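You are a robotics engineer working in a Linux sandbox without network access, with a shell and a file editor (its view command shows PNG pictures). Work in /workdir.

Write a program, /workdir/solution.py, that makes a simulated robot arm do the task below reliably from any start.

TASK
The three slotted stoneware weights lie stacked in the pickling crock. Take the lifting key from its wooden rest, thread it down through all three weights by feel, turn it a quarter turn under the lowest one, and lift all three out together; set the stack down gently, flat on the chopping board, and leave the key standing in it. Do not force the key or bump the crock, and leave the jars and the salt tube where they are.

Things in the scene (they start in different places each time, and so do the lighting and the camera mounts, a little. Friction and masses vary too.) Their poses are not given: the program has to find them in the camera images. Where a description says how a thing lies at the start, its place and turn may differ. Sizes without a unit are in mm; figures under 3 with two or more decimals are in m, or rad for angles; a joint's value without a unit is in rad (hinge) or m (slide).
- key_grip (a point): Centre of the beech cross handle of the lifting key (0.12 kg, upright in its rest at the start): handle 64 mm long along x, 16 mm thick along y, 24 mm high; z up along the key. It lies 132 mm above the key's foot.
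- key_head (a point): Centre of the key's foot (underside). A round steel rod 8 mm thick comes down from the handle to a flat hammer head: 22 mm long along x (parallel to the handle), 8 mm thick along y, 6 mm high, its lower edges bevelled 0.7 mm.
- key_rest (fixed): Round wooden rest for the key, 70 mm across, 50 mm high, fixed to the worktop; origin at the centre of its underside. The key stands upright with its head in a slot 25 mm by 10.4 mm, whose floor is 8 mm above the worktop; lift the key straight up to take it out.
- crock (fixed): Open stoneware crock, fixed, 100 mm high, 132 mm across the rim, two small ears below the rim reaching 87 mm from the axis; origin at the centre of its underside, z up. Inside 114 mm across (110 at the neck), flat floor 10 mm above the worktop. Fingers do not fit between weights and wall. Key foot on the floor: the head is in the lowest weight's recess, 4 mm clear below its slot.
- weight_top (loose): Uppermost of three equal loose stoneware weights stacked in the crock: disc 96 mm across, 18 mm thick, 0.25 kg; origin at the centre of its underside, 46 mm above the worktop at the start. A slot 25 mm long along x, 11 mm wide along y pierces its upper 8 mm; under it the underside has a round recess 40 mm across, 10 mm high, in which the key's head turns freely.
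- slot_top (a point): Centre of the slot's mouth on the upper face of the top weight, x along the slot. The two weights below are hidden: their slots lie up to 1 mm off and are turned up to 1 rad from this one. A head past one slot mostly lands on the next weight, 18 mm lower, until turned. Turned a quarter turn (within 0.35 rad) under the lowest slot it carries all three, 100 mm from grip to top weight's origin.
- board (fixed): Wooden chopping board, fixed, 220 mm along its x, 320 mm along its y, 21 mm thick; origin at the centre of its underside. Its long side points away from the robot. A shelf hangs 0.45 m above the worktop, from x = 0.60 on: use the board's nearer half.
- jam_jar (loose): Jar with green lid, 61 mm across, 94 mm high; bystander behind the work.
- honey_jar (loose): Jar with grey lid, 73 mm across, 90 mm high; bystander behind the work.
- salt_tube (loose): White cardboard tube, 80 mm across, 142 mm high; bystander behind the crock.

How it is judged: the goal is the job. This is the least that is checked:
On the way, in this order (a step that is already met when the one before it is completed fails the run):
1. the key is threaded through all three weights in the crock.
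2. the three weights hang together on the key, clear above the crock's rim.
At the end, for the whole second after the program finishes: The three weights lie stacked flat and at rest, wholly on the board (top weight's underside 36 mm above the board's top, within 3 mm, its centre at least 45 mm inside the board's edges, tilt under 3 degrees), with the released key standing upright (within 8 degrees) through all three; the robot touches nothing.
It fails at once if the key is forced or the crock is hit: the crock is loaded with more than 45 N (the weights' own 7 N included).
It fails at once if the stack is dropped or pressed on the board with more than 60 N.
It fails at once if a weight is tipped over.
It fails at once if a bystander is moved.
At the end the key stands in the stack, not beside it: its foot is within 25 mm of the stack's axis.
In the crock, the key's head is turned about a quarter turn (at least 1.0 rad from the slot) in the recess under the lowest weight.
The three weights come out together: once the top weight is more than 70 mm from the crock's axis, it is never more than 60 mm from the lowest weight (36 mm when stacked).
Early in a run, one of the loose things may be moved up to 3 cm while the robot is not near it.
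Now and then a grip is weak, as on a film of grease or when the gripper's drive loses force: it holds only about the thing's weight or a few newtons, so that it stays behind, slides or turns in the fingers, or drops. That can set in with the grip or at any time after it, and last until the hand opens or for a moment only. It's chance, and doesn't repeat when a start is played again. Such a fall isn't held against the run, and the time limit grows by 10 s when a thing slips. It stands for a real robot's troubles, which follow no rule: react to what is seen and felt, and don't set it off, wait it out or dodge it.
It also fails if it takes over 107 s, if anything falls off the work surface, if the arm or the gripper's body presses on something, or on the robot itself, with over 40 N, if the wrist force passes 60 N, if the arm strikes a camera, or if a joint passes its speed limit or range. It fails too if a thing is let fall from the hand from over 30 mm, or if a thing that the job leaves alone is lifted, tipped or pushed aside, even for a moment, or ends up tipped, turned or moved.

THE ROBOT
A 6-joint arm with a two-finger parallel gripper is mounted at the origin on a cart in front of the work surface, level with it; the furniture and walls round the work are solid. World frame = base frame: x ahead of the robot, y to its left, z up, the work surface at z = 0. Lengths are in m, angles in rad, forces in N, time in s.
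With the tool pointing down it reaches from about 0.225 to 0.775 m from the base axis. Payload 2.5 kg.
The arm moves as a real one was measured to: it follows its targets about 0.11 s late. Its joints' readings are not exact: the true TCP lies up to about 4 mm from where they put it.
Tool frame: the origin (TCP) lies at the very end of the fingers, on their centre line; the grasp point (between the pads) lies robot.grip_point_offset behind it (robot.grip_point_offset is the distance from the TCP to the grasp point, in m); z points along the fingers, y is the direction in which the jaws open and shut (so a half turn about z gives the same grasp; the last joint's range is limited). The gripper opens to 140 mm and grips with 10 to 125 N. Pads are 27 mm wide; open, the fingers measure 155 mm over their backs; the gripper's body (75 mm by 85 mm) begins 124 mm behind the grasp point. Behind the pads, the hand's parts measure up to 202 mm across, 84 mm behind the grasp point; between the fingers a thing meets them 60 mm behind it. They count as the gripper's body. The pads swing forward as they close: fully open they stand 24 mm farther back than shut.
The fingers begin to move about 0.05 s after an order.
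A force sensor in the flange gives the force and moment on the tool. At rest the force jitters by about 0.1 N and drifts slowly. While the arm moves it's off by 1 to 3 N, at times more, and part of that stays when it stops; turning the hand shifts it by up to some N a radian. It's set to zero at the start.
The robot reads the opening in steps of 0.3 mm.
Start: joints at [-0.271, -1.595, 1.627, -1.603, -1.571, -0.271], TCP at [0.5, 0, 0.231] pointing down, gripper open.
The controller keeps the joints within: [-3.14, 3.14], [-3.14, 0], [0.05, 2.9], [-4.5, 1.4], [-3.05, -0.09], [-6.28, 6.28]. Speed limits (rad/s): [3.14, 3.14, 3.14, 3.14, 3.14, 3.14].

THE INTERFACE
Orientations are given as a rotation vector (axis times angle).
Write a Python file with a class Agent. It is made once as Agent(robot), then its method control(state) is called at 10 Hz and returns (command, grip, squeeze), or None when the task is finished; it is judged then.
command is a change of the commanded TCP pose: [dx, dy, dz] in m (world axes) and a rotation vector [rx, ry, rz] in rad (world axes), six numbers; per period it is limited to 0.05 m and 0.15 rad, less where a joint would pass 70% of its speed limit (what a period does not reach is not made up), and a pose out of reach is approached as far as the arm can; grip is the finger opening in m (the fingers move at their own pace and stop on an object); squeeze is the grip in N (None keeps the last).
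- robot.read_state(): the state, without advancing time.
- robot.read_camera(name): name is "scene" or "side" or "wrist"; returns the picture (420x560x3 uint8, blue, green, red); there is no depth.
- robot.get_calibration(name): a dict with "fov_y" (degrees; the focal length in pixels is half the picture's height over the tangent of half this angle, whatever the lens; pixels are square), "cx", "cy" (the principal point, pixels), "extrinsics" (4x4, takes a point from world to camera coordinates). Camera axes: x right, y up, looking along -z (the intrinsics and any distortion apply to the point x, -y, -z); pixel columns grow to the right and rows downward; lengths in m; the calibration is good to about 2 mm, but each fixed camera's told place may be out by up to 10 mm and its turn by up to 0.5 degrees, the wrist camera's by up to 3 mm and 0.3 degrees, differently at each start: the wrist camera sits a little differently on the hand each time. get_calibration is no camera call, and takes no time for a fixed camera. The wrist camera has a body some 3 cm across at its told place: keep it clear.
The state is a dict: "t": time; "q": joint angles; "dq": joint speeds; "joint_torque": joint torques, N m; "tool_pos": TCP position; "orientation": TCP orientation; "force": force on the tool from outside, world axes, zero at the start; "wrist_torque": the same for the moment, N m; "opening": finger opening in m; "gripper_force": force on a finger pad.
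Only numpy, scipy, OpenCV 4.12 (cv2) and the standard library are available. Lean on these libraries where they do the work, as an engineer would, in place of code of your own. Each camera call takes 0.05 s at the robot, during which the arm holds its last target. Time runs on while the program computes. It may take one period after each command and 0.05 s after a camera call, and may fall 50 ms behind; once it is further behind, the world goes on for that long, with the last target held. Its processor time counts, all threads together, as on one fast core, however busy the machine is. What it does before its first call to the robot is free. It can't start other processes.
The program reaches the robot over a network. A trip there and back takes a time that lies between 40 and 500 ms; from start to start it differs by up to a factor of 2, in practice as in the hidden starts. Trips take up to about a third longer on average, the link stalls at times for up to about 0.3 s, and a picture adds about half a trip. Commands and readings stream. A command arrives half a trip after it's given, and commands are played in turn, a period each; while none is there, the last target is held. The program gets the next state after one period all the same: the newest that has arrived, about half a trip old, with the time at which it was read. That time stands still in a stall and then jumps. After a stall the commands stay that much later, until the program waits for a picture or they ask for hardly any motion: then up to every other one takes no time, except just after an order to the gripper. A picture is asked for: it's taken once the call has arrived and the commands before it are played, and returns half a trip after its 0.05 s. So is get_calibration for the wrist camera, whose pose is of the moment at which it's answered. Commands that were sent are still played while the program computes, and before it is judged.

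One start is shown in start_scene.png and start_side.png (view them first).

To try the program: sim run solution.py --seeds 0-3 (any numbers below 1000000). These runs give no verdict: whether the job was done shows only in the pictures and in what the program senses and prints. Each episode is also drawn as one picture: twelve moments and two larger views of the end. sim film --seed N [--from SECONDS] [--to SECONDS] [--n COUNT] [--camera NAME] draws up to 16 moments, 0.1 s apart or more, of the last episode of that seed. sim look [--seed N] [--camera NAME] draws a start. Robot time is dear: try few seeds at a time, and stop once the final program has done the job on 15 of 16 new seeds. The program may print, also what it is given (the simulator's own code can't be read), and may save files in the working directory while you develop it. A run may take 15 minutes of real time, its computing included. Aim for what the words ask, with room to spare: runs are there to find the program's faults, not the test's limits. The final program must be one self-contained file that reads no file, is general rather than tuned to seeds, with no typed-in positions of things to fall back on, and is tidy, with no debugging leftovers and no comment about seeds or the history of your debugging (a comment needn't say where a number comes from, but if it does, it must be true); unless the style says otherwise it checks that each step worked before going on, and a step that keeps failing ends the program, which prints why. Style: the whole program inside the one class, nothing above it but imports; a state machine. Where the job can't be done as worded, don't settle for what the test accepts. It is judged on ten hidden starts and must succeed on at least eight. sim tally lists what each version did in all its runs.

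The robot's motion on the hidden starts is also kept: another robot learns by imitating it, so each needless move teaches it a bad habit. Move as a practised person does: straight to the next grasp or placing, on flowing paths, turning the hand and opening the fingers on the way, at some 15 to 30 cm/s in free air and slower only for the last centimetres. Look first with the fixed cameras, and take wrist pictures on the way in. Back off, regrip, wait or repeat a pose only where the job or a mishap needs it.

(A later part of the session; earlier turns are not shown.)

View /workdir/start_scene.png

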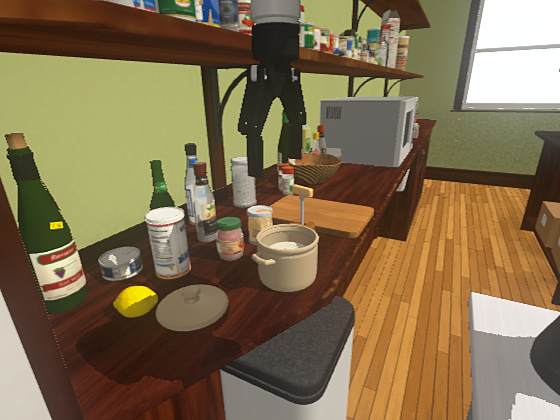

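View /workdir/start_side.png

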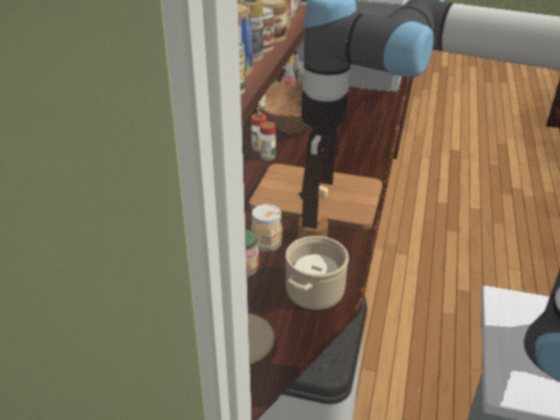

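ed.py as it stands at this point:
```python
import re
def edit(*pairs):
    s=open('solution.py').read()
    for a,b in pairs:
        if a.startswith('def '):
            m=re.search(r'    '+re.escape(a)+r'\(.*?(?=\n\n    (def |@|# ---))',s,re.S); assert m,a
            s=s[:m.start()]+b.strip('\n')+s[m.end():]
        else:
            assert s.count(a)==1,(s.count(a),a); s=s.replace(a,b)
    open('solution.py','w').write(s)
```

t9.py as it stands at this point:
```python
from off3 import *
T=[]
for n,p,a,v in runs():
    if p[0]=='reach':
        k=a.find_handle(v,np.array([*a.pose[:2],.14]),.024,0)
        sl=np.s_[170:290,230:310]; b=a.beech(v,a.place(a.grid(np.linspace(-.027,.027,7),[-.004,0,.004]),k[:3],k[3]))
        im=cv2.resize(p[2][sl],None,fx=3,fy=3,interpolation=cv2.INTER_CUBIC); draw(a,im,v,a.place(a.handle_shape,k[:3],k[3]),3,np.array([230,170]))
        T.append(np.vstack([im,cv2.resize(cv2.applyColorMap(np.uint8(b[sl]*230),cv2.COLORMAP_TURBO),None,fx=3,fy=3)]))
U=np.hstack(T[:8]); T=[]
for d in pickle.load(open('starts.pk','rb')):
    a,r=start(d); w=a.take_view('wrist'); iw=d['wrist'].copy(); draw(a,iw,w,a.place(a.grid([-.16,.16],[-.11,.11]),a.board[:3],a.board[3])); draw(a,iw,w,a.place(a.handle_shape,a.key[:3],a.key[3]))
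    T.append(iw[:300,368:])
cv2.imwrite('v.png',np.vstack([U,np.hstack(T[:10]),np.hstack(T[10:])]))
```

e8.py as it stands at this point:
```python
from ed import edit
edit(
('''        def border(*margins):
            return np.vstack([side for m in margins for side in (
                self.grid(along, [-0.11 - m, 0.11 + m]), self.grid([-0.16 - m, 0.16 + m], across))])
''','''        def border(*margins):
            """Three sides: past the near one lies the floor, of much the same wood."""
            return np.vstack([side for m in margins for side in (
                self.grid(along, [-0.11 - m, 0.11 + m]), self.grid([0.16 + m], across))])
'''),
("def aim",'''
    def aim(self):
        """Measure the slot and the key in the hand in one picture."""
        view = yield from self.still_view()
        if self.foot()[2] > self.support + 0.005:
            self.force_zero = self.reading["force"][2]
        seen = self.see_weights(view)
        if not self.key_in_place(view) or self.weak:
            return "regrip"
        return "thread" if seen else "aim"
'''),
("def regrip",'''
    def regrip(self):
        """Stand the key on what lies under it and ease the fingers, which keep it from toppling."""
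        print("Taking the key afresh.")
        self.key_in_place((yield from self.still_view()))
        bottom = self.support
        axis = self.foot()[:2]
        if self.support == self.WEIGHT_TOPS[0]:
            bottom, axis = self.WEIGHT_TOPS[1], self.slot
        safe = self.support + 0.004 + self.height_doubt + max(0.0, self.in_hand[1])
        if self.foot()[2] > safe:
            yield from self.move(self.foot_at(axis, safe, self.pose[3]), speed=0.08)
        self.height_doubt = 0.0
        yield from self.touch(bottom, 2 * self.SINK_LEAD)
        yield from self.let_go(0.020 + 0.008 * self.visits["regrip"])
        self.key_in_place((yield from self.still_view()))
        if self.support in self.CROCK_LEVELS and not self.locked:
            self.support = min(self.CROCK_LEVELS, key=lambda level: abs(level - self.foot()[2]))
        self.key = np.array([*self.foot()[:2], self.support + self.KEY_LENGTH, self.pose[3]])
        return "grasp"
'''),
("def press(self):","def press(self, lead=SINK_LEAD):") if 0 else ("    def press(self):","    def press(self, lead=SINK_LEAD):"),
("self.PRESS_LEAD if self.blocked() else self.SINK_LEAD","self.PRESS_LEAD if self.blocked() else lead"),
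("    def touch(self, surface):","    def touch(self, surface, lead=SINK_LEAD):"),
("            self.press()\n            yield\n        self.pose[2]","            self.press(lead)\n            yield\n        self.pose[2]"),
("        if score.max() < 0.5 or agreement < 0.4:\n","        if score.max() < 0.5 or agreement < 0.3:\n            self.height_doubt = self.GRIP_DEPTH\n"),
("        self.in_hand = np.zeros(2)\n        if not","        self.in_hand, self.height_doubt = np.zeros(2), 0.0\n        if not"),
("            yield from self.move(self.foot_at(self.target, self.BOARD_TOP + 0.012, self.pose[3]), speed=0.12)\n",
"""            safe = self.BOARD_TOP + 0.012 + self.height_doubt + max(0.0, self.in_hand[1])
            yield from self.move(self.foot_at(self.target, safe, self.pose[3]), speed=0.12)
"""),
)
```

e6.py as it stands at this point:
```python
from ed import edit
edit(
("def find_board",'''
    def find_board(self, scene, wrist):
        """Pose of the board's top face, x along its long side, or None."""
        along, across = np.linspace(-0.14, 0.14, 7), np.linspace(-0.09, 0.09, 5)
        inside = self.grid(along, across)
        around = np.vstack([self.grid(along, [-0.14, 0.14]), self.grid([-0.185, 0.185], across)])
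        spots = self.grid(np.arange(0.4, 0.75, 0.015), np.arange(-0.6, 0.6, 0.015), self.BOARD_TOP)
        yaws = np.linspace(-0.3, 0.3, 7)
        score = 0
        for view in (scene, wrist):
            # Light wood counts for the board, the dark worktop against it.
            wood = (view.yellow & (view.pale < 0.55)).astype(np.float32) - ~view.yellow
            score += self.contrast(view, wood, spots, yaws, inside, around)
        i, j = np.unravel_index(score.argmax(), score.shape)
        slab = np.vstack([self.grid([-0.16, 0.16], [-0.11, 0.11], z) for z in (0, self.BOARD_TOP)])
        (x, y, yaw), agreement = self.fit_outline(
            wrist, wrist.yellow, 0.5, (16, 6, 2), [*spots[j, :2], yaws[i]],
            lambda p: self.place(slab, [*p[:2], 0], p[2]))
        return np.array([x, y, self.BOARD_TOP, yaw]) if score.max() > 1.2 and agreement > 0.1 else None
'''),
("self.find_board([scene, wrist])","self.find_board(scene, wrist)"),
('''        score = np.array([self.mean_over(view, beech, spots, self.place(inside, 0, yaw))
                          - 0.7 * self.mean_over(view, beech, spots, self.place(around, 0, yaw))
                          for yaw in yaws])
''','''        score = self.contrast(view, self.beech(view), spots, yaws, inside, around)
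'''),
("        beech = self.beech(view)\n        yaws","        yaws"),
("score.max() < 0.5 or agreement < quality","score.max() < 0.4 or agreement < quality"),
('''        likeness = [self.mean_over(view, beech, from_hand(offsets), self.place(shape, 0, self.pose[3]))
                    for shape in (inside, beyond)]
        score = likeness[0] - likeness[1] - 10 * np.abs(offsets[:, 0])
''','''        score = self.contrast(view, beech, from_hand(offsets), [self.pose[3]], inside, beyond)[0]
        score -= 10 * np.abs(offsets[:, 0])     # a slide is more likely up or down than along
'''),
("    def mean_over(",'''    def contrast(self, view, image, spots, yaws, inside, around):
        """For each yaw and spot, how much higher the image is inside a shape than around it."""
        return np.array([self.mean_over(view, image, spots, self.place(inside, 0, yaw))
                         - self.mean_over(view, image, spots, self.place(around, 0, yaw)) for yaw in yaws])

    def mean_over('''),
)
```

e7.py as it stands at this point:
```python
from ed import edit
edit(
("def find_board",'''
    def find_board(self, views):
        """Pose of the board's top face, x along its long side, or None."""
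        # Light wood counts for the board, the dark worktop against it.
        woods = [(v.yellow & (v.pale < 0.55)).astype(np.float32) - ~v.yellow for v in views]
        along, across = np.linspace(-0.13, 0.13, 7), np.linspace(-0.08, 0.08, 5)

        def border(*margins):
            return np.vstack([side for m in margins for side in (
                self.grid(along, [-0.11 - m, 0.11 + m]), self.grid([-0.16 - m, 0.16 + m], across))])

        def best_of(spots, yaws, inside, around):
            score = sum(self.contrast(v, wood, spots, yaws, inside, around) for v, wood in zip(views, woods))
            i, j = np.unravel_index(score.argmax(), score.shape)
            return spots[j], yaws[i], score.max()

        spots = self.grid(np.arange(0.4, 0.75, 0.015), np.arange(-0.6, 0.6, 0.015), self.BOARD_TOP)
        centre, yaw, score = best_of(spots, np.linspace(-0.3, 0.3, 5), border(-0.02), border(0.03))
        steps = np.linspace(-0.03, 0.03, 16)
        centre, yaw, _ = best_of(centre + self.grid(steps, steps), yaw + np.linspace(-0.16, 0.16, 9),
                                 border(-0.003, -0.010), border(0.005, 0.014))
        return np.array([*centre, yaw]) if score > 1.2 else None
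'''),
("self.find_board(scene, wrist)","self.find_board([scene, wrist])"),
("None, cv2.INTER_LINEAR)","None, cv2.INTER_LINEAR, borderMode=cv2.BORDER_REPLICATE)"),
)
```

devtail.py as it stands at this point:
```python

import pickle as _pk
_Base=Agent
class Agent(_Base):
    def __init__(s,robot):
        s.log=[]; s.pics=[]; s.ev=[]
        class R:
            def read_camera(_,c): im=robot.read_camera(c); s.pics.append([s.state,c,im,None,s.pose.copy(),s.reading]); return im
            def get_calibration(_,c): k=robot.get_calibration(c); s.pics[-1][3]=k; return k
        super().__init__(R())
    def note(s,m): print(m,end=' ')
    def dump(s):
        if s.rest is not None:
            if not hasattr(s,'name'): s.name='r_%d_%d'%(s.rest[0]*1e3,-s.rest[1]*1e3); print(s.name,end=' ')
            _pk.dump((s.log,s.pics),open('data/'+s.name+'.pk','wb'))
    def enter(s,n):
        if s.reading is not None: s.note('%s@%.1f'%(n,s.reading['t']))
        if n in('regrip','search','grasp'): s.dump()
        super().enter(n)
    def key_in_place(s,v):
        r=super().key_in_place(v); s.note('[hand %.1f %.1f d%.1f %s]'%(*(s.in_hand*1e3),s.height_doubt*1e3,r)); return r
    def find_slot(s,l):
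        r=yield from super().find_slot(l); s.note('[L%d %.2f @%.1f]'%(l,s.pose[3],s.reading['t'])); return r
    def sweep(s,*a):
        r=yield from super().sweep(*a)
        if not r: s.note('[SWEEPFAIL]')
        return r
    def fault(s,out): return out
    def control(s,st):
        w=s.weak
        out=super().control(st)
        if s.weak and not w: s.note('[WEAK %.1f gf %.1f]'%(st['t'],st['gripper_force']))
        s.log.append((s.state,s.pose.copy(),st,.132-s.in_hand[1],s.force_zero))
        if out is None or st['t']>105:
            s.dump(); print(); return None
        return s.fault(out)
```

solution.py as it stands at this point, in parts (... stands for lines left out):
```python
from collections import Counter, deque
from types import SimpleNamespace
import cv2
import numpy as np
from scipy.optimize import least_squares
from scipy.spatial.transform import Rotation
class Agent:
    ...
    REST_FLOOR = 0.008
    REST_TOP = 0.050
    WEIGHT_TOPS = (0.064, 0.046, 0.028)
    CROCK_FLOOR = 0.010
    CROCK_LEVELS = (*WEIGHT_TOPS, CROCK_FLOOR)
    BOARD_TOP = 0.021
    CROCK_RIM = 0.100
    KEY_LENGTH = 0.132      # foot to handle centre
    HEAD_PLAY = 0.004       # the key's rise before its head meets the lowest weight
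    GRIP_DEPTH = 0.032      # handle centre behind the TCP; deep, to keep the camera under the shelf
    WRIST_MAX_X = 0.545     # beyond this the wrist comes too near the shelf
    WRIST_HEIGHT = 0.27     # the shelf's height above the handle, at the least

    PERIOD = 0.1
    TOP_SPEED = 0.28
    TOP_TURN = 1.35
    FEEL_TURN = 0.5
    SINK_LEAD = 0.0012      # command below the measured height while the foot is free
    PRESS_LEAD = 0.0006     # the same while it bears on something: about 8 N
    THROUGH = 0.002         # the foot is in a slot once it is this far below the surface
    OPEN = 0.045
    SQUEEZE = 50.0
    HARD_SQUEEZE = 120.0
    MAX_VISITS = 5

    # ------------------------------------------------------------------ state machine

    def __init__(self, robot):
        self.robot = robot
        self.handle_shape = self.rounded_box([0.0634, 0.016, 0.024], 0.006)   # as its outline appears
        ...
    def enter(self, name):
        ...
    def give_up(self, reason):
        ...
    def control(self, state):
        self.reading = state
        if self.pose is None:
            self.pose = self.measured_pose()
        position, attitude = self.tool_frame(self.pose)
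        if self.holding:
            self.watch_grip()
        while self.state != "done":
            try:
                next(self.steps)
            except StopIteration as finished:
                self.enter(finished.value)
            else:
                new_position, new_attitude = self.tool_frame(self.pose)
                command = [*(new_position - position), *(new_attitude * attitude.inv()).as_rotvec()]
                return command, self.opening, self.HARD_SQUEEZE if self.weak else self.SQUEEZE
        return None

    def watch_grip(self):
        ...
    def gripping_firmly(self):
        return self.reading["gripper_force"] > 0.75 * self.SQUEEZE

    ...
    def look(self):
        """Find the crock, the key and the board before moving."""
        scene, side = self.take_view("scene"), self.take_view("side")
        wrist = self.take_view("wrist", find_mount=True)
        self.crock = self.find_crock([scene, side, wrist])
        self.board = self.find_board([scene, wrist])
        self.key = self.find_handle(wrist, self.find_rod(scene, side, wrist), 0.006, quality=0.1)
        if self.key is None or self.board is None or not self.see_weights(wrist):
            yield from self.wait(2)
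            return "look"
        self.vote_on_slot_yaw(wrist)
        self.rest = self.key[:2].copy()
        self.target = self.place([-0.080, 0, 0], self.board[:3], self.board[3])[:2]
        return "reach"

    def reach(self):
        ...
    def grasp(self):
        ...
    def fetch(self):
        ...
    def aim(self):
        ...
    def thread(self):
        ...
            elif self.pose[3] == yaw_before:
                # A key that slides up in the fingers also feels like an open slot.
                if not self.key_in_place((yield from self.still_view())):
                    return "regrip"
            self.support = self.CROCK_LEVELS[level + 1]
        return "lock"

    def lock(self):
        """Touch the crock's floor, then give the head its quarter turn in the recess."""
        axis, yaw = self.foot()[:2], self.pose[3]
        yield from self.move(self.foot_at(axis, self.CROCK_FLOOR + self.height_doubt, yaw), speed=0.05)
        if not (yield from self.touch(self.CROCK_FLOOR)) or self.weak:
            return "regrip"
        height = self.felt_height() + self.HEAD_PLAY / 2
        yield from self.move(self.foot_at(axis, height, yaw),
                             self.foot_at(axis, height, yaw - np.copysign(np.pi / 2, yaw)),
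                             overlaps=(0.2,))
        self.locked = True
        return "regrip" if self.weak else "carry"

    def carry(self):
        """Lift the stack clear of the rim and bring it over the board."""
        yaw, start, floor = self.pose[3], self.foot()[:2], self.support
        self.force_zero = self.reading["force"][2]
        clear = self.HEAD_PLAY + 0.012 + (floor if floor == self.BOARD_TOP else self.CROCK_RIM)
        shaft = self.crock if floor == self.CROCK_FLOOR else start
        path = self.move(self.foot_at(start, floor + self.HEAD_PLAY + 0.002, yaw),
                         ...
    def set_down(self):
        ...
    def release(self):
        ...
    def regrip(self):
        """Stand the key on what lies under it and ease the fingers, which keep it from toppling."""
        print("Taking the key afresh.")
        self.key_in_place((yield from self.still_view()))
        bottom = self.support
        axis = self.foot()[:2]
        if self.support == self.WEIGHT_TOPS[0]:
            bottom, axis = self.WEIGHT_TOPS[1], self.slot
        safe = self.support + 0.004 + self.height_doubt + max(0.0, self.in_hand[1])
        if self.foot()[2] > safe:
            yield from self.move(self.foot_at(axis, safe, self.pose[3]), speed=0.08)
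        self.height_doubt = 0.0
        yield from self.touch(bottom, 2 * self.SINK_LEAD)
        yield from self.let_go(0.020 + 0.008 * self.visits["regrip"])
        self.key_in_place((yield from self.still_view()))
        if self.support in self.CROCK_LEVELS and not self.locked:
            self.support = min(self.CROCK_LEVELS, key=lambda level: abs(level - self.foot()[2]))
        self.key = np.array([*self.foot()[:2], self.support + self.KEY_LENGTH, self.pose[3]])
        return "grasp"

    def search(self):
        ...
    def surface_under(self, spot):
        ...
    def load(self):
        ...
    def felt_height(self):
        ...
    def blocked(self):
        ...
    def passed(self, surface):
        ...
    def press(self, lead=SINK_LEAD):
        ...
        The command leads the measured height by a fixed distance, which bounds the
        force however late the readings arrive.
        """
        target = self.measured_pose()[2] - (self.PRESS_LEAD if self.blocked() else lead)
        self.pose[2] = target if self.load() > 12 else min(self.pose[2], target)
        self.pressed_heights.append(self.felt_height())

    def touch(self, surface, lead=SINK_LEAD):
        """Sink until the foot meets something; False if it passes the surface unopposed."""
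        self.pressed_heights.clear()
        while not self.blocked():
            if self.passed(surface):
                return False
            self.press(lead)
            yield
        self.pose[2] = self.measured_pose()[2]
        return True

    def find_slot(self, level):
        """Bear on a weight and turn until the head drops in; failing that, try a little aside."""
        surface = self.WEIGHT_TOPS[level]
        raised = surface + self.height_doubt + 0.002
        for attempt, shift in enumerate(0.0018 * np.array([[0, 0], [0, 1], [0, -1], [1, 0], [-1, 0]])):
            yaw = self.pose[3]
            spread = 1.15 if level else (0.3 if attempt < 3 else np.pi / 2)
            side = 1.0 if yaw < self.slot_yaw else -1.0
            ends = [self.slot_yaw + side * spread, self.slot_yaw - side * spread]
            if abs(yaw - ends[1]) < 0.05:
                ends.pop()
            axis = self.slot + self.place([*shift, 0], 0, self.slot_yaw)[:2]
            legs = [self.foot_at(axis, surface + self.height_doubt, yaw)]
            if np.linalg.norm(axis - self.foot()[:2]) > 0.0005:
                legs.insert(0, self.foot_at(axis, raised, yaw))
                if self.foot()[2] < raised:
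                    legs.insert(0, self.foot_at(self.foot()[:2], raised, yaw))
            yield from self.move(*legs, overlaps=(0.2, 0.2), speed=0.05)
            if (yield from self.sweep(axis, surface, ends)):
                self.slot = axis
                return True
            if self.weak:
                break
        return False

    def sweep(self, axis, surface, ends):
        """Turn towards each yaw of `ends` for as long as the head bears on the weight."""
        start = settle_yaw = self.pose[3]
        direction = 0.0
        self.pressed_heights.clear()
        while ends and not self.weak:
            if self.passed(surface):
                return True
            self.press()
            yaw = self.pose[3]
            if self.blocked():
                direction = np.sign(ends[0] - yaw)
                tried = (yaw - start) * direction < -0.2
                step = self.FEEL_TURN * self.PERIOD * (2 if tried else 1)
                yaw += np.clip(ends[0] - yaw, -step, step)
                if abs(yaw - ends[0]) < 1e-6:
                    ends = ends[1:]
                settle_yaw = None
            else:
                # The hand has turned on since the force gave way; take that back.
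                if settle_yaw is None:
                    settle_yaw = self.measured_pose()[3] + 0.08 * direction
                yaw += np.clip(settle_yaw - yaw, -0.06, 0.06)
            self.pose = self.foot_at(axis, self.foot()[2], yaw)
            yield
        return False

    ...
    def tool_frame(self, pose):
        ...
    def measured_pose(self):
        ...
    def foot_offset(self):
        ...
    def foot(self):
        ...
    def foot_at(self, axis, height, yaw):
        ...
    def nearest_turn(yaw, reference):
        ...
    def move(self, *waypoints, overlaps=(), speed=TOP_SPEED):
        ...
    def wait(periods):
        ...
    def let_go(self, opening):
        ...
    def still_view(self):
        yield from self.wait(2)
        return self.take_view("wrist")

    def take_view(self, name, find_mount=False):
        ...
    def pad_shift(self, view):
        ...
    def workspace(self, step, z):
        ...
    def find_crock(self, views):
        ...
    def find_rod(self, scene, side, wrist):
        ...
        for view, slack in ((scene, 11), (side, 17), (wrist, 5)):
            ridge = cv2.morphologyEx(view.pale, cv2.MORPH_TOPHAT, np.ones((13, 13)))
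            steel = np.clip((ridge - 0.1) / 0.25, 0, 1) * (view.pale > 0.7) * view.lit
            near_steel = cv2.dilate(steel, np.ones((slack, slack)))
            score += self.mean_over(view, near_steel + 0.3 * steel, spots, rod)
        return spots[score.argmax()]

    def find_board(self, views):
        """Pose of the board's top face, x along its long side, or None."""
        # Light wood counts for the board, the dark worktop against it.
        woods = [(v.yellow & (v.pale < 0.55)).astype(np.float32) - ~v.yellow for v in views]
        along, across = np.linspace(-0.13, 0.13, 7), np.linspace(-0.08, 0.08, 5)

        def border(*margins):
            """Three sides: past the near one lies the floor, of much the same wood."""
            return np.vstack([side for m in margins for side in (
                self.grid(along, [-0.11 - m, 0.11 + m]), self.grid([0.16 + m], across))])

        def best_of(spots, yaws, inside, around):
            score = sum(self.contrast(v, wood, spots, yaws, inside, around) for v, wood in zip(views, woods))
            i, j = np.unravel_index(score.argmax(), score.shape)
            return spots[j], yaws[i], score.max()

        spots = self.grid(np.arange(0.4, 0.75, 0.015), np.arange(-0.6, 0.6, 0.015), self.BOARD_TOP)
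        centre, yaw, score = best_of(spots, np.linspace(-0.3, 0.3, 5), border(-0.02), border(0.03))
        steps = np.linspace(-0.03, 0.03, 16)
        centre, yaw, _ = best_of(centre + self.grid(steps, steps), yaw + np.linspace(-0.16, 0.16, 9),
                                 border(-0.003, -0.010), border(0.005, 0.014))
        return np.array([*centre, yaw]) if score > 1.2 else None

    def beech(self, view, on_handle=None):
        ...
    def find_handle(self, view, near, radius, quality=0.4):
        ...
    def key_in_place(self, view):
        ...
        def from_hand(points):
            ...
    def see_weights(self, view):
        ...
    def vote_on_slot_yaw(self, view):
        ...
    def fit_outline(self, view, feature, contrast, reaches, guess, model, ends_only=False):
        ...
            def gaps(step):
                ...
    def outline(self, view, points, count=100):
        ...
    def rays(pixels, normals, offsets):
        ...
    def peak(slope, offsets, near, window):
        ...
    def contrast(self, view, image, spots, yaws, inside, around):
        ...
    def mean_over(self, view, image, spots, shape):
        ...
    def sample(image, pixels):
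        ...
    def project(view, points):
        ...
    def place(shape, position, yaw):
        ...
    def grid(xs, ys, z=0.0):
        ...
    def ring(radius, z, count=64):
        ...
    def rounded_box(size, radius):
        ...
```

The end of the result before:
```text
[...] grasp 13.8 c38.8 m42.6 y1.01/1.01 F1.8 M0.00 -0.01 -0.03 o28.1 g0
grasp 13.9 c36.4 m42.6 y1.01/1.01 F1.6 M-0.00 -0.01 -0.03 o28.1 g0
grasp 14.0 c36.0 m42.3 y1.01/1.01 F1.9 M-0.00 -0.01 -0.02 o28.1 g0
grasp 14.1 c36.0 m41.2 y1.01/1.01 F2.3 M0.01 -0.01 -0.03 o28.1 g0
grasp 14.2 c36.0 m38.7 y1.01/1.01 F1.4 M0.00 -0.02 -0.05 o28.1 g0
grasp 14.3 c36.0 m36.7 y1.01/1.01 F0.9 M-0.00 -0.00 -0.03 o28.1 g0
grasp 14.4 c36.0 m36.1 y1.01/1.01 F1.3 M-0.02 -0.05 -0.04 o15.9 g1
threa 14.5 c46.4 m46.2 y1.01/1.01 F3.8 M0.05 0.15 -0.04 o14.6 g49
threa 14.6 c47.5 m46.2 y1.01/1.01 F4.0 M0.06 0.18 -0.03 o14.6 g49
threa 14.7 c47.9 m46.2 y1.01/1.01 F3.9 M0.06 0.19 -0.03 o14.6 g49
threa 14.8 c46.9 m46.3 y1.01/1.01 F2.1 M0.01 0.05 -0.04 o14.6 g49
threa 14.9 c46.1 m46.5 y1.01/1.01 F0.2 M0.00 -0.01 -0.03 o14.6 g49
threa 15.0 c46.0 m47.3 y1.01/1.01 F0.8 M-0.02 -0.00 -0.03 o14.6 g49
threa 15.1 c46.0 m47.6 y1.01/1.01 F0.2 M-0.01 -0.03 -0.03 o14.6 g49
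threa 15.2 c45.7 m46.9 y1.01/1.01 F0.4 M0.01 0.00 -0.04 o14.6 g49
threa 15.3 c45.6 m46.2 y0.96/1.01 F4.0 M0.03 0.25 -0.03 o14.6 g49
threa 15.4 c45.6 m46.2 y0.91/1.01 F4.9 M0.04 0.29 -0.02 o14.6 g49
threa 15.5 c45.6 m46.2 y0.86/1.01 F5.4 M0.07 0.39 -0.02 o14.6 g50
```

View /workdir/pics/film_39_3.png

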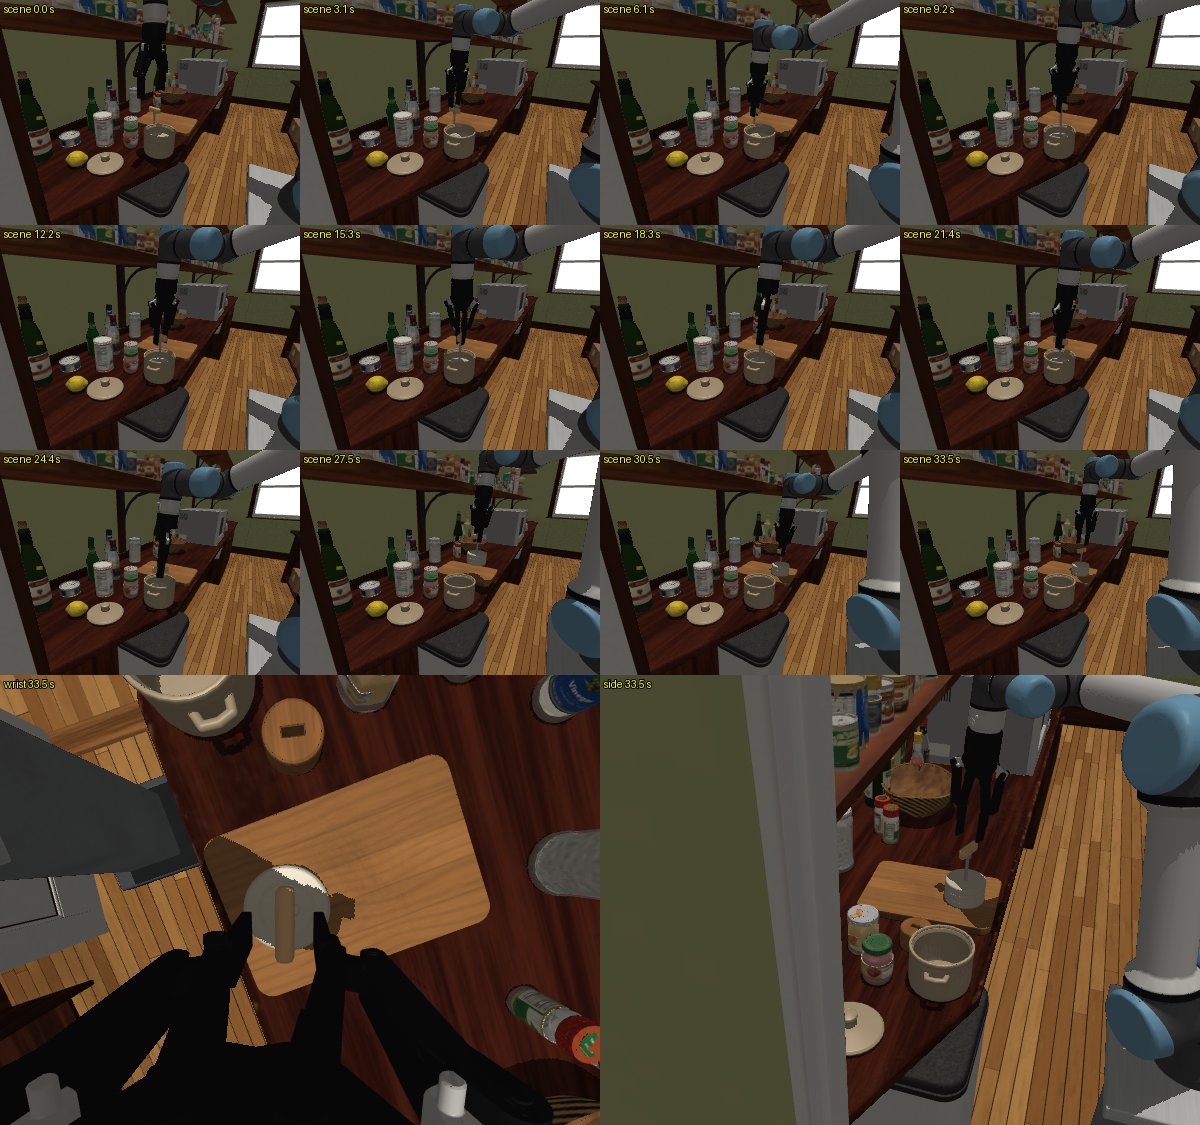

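```bash
cd /workdir; cat > e9.py <<'E'
from ed import edit
edit(
("    HARD_SQUEEZE = 120.0\n",""),
("self.HARD_SQUEEZE if self.weak else self.SQUEEZE","self.SQUEEZE"),
('''    SINK_LEAD = 0.0012      # command below the measured height while the foot is free
    PRESS_LEAD = 0.0006     # the same while it bears on something: about 8 N
''','''    FREE_LEAD = 0.0025      # command below the measured height while the foot sinks freely
    NEAR_LEAD = 0.0012      # the same close to a surface
    PRESS_LEAD = 0.0006     # the same while the foot bears on something: about 8 N
'''),
("def press",'''
    def press(self, surface):
        """Sink towards a surface while free, bear gently when blocked.

        The command leads the measured height by a short distance only, which bounds
        the force however late the readings arrive and whatever is in the way.
        """
        gap = self.felt_height() - surface - self.height_doubt
        lead = self.PRESS_LEAD if self.blocked() else np.clip(gap, self.NEAR_LEAD, self.FREE_LEAD)
        target = self.measured_pose()[2] - lead
        self.pose[2] = target if self.load() > 12 else min(self.pose[2], target)
        self.pressed_heights.append(self.felt_height())
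'''),
("def touch(self, surface, lead=SINK_LEAD):"[4:],"touch(self, surface):"),
("self.press(lead)","self.press(surface)"),("self.press()","self.press(surface)"),
("self.touch(bottom, 2 * self.SINK_LEAD)","self.touch(bottom)"),
("def find_slot",'''
    def find_slot(self, level):
        """Bear on a weight and turn until the head drops in; failing that, try a little aside."""
        surface = self.WEIGHT_TOPS[level]
        for attempt, shift in enumerate(0.0018 * np.array([[0, 0], [0, 1], [0, -1], [1, 0], [-1, 0]])):
            foot, yaw = self.foot(), self.pose[3]
            axis = self.slot + self.place([*shift, 0], 0, self.slot_yaw)[:2]
            above = surface + self.height_doubt + 0.002
            if level == 0 and foot[2] > above:
                yield from self.move(self.foot_at(axis, above, yaw), speed=0.05)
            elif np.linalg.norm(axis - foot[:2]) > 0.0005:
                yield from self.move(self.foot_at(foot[:2], foot[2] + 0.002, yaw),
                                     self.foot_at(axis, foot[2] + 0.002, yaw), overlaps=(0.1,))
            spread = 1.15 if level else (0.3 if attempt < 3 else np.pi / 2)
            side = 1.0 if yaw < self.slot_yaw + 0.05 else -1.0
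            ends = [self.slot_yaw + side * spread, self.slot_yaw - side * spread]
            if abs(yaw - ends[1]) < 0.05:
                ends.pop()
            if (yield from self.sweep(axis, surface, ends)):
                self.slot = axis
                self.force_zero = self.reading["force"][2]
                return True
            if self.weak:
                break
        return False
'''),
("def lock",'''
    def lock(self):
        """Touch the crock's floor, then give the head its quarter turn in the recess."""
        touched = yield from self.touch(self.CROCK_FLOOR)
        height = self.felt_height()
        if self.weak or not touched or height > self.CROCK_FLOOR + 0.003 + self.height_doubt:
            return "regrip"
        axis, yaw = self.foot()[:2], self.pose[3]
        height += self.HEAD_PLAY / 3
        yield from self.move(self.foot_at(axis, height, yaw),
                             self.foot_at(axis, height, yaw - np.copysign(np.pi / 2, yaw)),
                             overlaps=(0.2,))
        self.locked = True
        return "regrip" if self.weak else "carry"
'''),
('''        return self.take_view("wrist")
''','''        view = self.take_view("wrist")
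        self.reading = self.robot.read_state()
        return view
'''),
('''        def best_of(spots, yaws, inside, around):
            score = sum(self.contrast(v, wood, spots, yaws, inside, around) for v, wood in zip(views, woods))
''','''        def best_of(spots, yaws, inside, around, trust=(1, 1)):
            score = sum(weight * self.contrast(view, wood, spots, yaws, inside, around)
                        for weight, view, wood in zip(trust, views, woods))
'''),
("border(0.005, 0.014))","border(0.005, 0.014), trust=(1, 4))"),
("    def find_board(self, views):","    def find_board(self, scene, wrist):"),
("        # Light wood counts","        views = (scene, wrist)\n        # Light wood counts"),
("self.find_board([scene, wrist])","self.find_board(scene, wrist)"),
)
E
python3 e9.py; sed -i 's/^        super().__init__(R())/            def read_state(_): return robot.read_state()\n        super().__init__(R())/' devtail.py; python3 t9.py
cat solution.py devtail.py > dev.py; sim run dev.py --seeds 12-19 | grep -v drawn
```

View /workdir/v.png

```text
seed 12: ran (33.01 s, 0.4 s of it while the program computed)
  peaks (forces smoothed over 0.04 s; joint_speed as a share of its limit): {'wrist_N': 23.55, 'joint_speed': 0.44}
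  printed:
    reach@0.0 grasp@3.2 r_537_167 fetch@4.5 regrip@4.8 Taking the key afresh.
    [WEAK 4.8 gf 5.6] [hand -1.1 -19.9 d3.0 False] [hand -0.9 -20.5 d3.0 False] grasp@6.4 fetch@7.2 aim@9.2 [hand 1.7 0.0 d0.0 True] thread@9.9 [L0 -0.87 @11.8] [L1 -0.49 @15.6] [L2 -0.73 @19.3] lock@19.3 carry@24.0 set_down@27.8 release@29.6 The stack stands on the board with the key in it.
    done@31.5 
seed 13: ran (23.32 s, 0.78 s of it while the program computed)
  peaks (forces smoothed over 0.04 s; joint_speed as a share of its limit): {'wrist_N': 10.83, 'joint_speed': 0.54}
  printed:
    reach@0.0 grasp@2.8 r_474_147 fetch@4.1 [WEAK 4.9 gf 11.7] aim@6.3 [hand -0.4 -7.9 d3.0 False] regrip@7.0 Taking the key afresh.
    [hand -0.4 -7.9 d3.0 False] [hand -0.4 -7.9 d32.0 False] grasp@12.3 thread@13.1 [SWEEPFAIL] [L1 -0.81 @14.6] regrip@14.6 Taking the key afresh.
    [WEAK 14.6 gf 34.2] [hand 0.4 0.0 d0.0 True] [hand 0.4 0.0 d32.0 False] grasp@16.2 search@17.7 reach@19.0 search@20.5 Stopped in 'search': no standing key is in sight.
    done@21.8 
seed 14: ran (36.93 s, 0.39 s of it while the program computed)
  peaks (forces smoothed over 0.04 s; joint_speed as a share of its limit): {'wrist_N': 13.0, 'joint_speed': 0.42}
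  printed:
    reach@0.0 grasp@3.4 r_528_195 fetch@4.7 [WEAK 5.8 gf 34.8] aim@7.1 [hand 0.1 -8.2 d3.0 False] regrip@7.8 Taking the key afresh.
    [hand 0.1 -8.5 d3.0 False] [hand -0.7 -8.7 d3.0 False] grasp@13.8 thread@14.6 [L1 1.45 @17.6] [L2 0.12 @23.4] lock@23.4 carry@28.3 set_down@31.9 release@33.6 The stack stands on the board with the key in it.
    done@35.5 
seed 15: ran (35.45 s, 0.4 s of it while the program computed)
  peaks (forces smoothed over 0.04 s; joint_speed as a share of its limit): {'wrist_N': 12.94, 'joint_speed': 0.51}
  printed:
    reach@0.0 grasp@3.5 r_560_230 fetch@4.8 aim@8.0 [hand -0.1 0.0 d2.2 True] thread@8.8 [L0 -0.84 @11.8] [L1 0.05 @17.5] [L2 -0.14 @21.7] lock@21.7 carry@26.5 set_down@30.4 release@32.1 The stack stands on the board with the key in it.
    done@34.0 
seed 16: ran (29.59 s, 0.4 s of it while the program computed)
  peaks (forces smoothed over 0.04 s; joint_speed as a share of its limit): {'wrist_N': 23.0, 'joint_speed': 0.42}
  printed:
    reach@0.0 grasp@2.9 r_460_174 fetch@4.1 aim@6.1 [hand 0.7 0.0 d0.0 True] thread@6.7 [L0 0.35 @8.4] [L1 1.26 @13.0] [L2 0.75 @16.8] lock@16.8 carry@21.4 set_down@24.8 release@26.5 The stack stands on the board with the key in it.
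    done@28.2 
seed 17: ran (28.82 s, 0.38 s of it while the program computed)
  peaks (forces smoothed over 0.04 s; joint_speed as a share of its limit): {'wrist_N': 21.67, 'joint_speed': 0.42}
  printed:
    reach@0.0 grasp@2.9 r_451_171 fetch@4.2 aim@5.9 [hand 0.7 0.0 d0.0 True] thread@6.6 [L0 0.00 @8.3] [L1 0.40 @12.0] [L2 0.40 @15.0] [hand 0.6 0.0 d0.0 True] lock@15.6 carry@20.2 set_down@23.7 release@25.6 The stack stands on the board with the key in it.
    done@27.4 
seed 18: ran (32.32 s, 0.36 s of it while the program computed)
  peaks (forces smoothed over 0.04 s; joint_speed as a share of its limit): {'wrist_N': 24.37, 'joint_speed': 0.42}
  printed:
    reach@0.0 grasp@3.1 r_529_201 fetch@4.4 regrip@4.6 Taking the key afresh.
    [WEAK 4.6 gf 34.6] [hand 0.5 0.0 d0.0 True] [hand 0.4 0.0 d1.4 True] grasp@8.0 fetch@8.7 aim@10.8 [hand -0.3 0.0 d0.0 True] thread@11.3 [L0 -0.35 @12.9] [L1 -0.09 @16.1] [L2 -0.09 @18.9] [hand 0.0 0.0 d0.0 True] lock@19.5 carry@23.8 set_down@27.5 release@29.2 The stack stands on the board with the key in it.
    done@30.9 
seed 19: ran (34.08 s, 0.38 s of it while the program computed)
  peaks (forces smoothed over 0.04 s; joint_speed as a share of its limit): {'wrist_N': 20.26, 'joint_speed': 0.55}
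  printed:
    reach@0.0 grasp@3.7 r_533_219 fetch@5.0 aim@7.3 [hand 0.3 0.0 d0.0 True] thread@8.0 [L0 -0.45 @9.9] [L1 0.22 @14.6] [L2 -0.41 @19.7] lock@19.7 carry@24.9 set_down@28.8 release@30.6 The stack stands on the board with the key in it.
    done@32.6 
8 run
```

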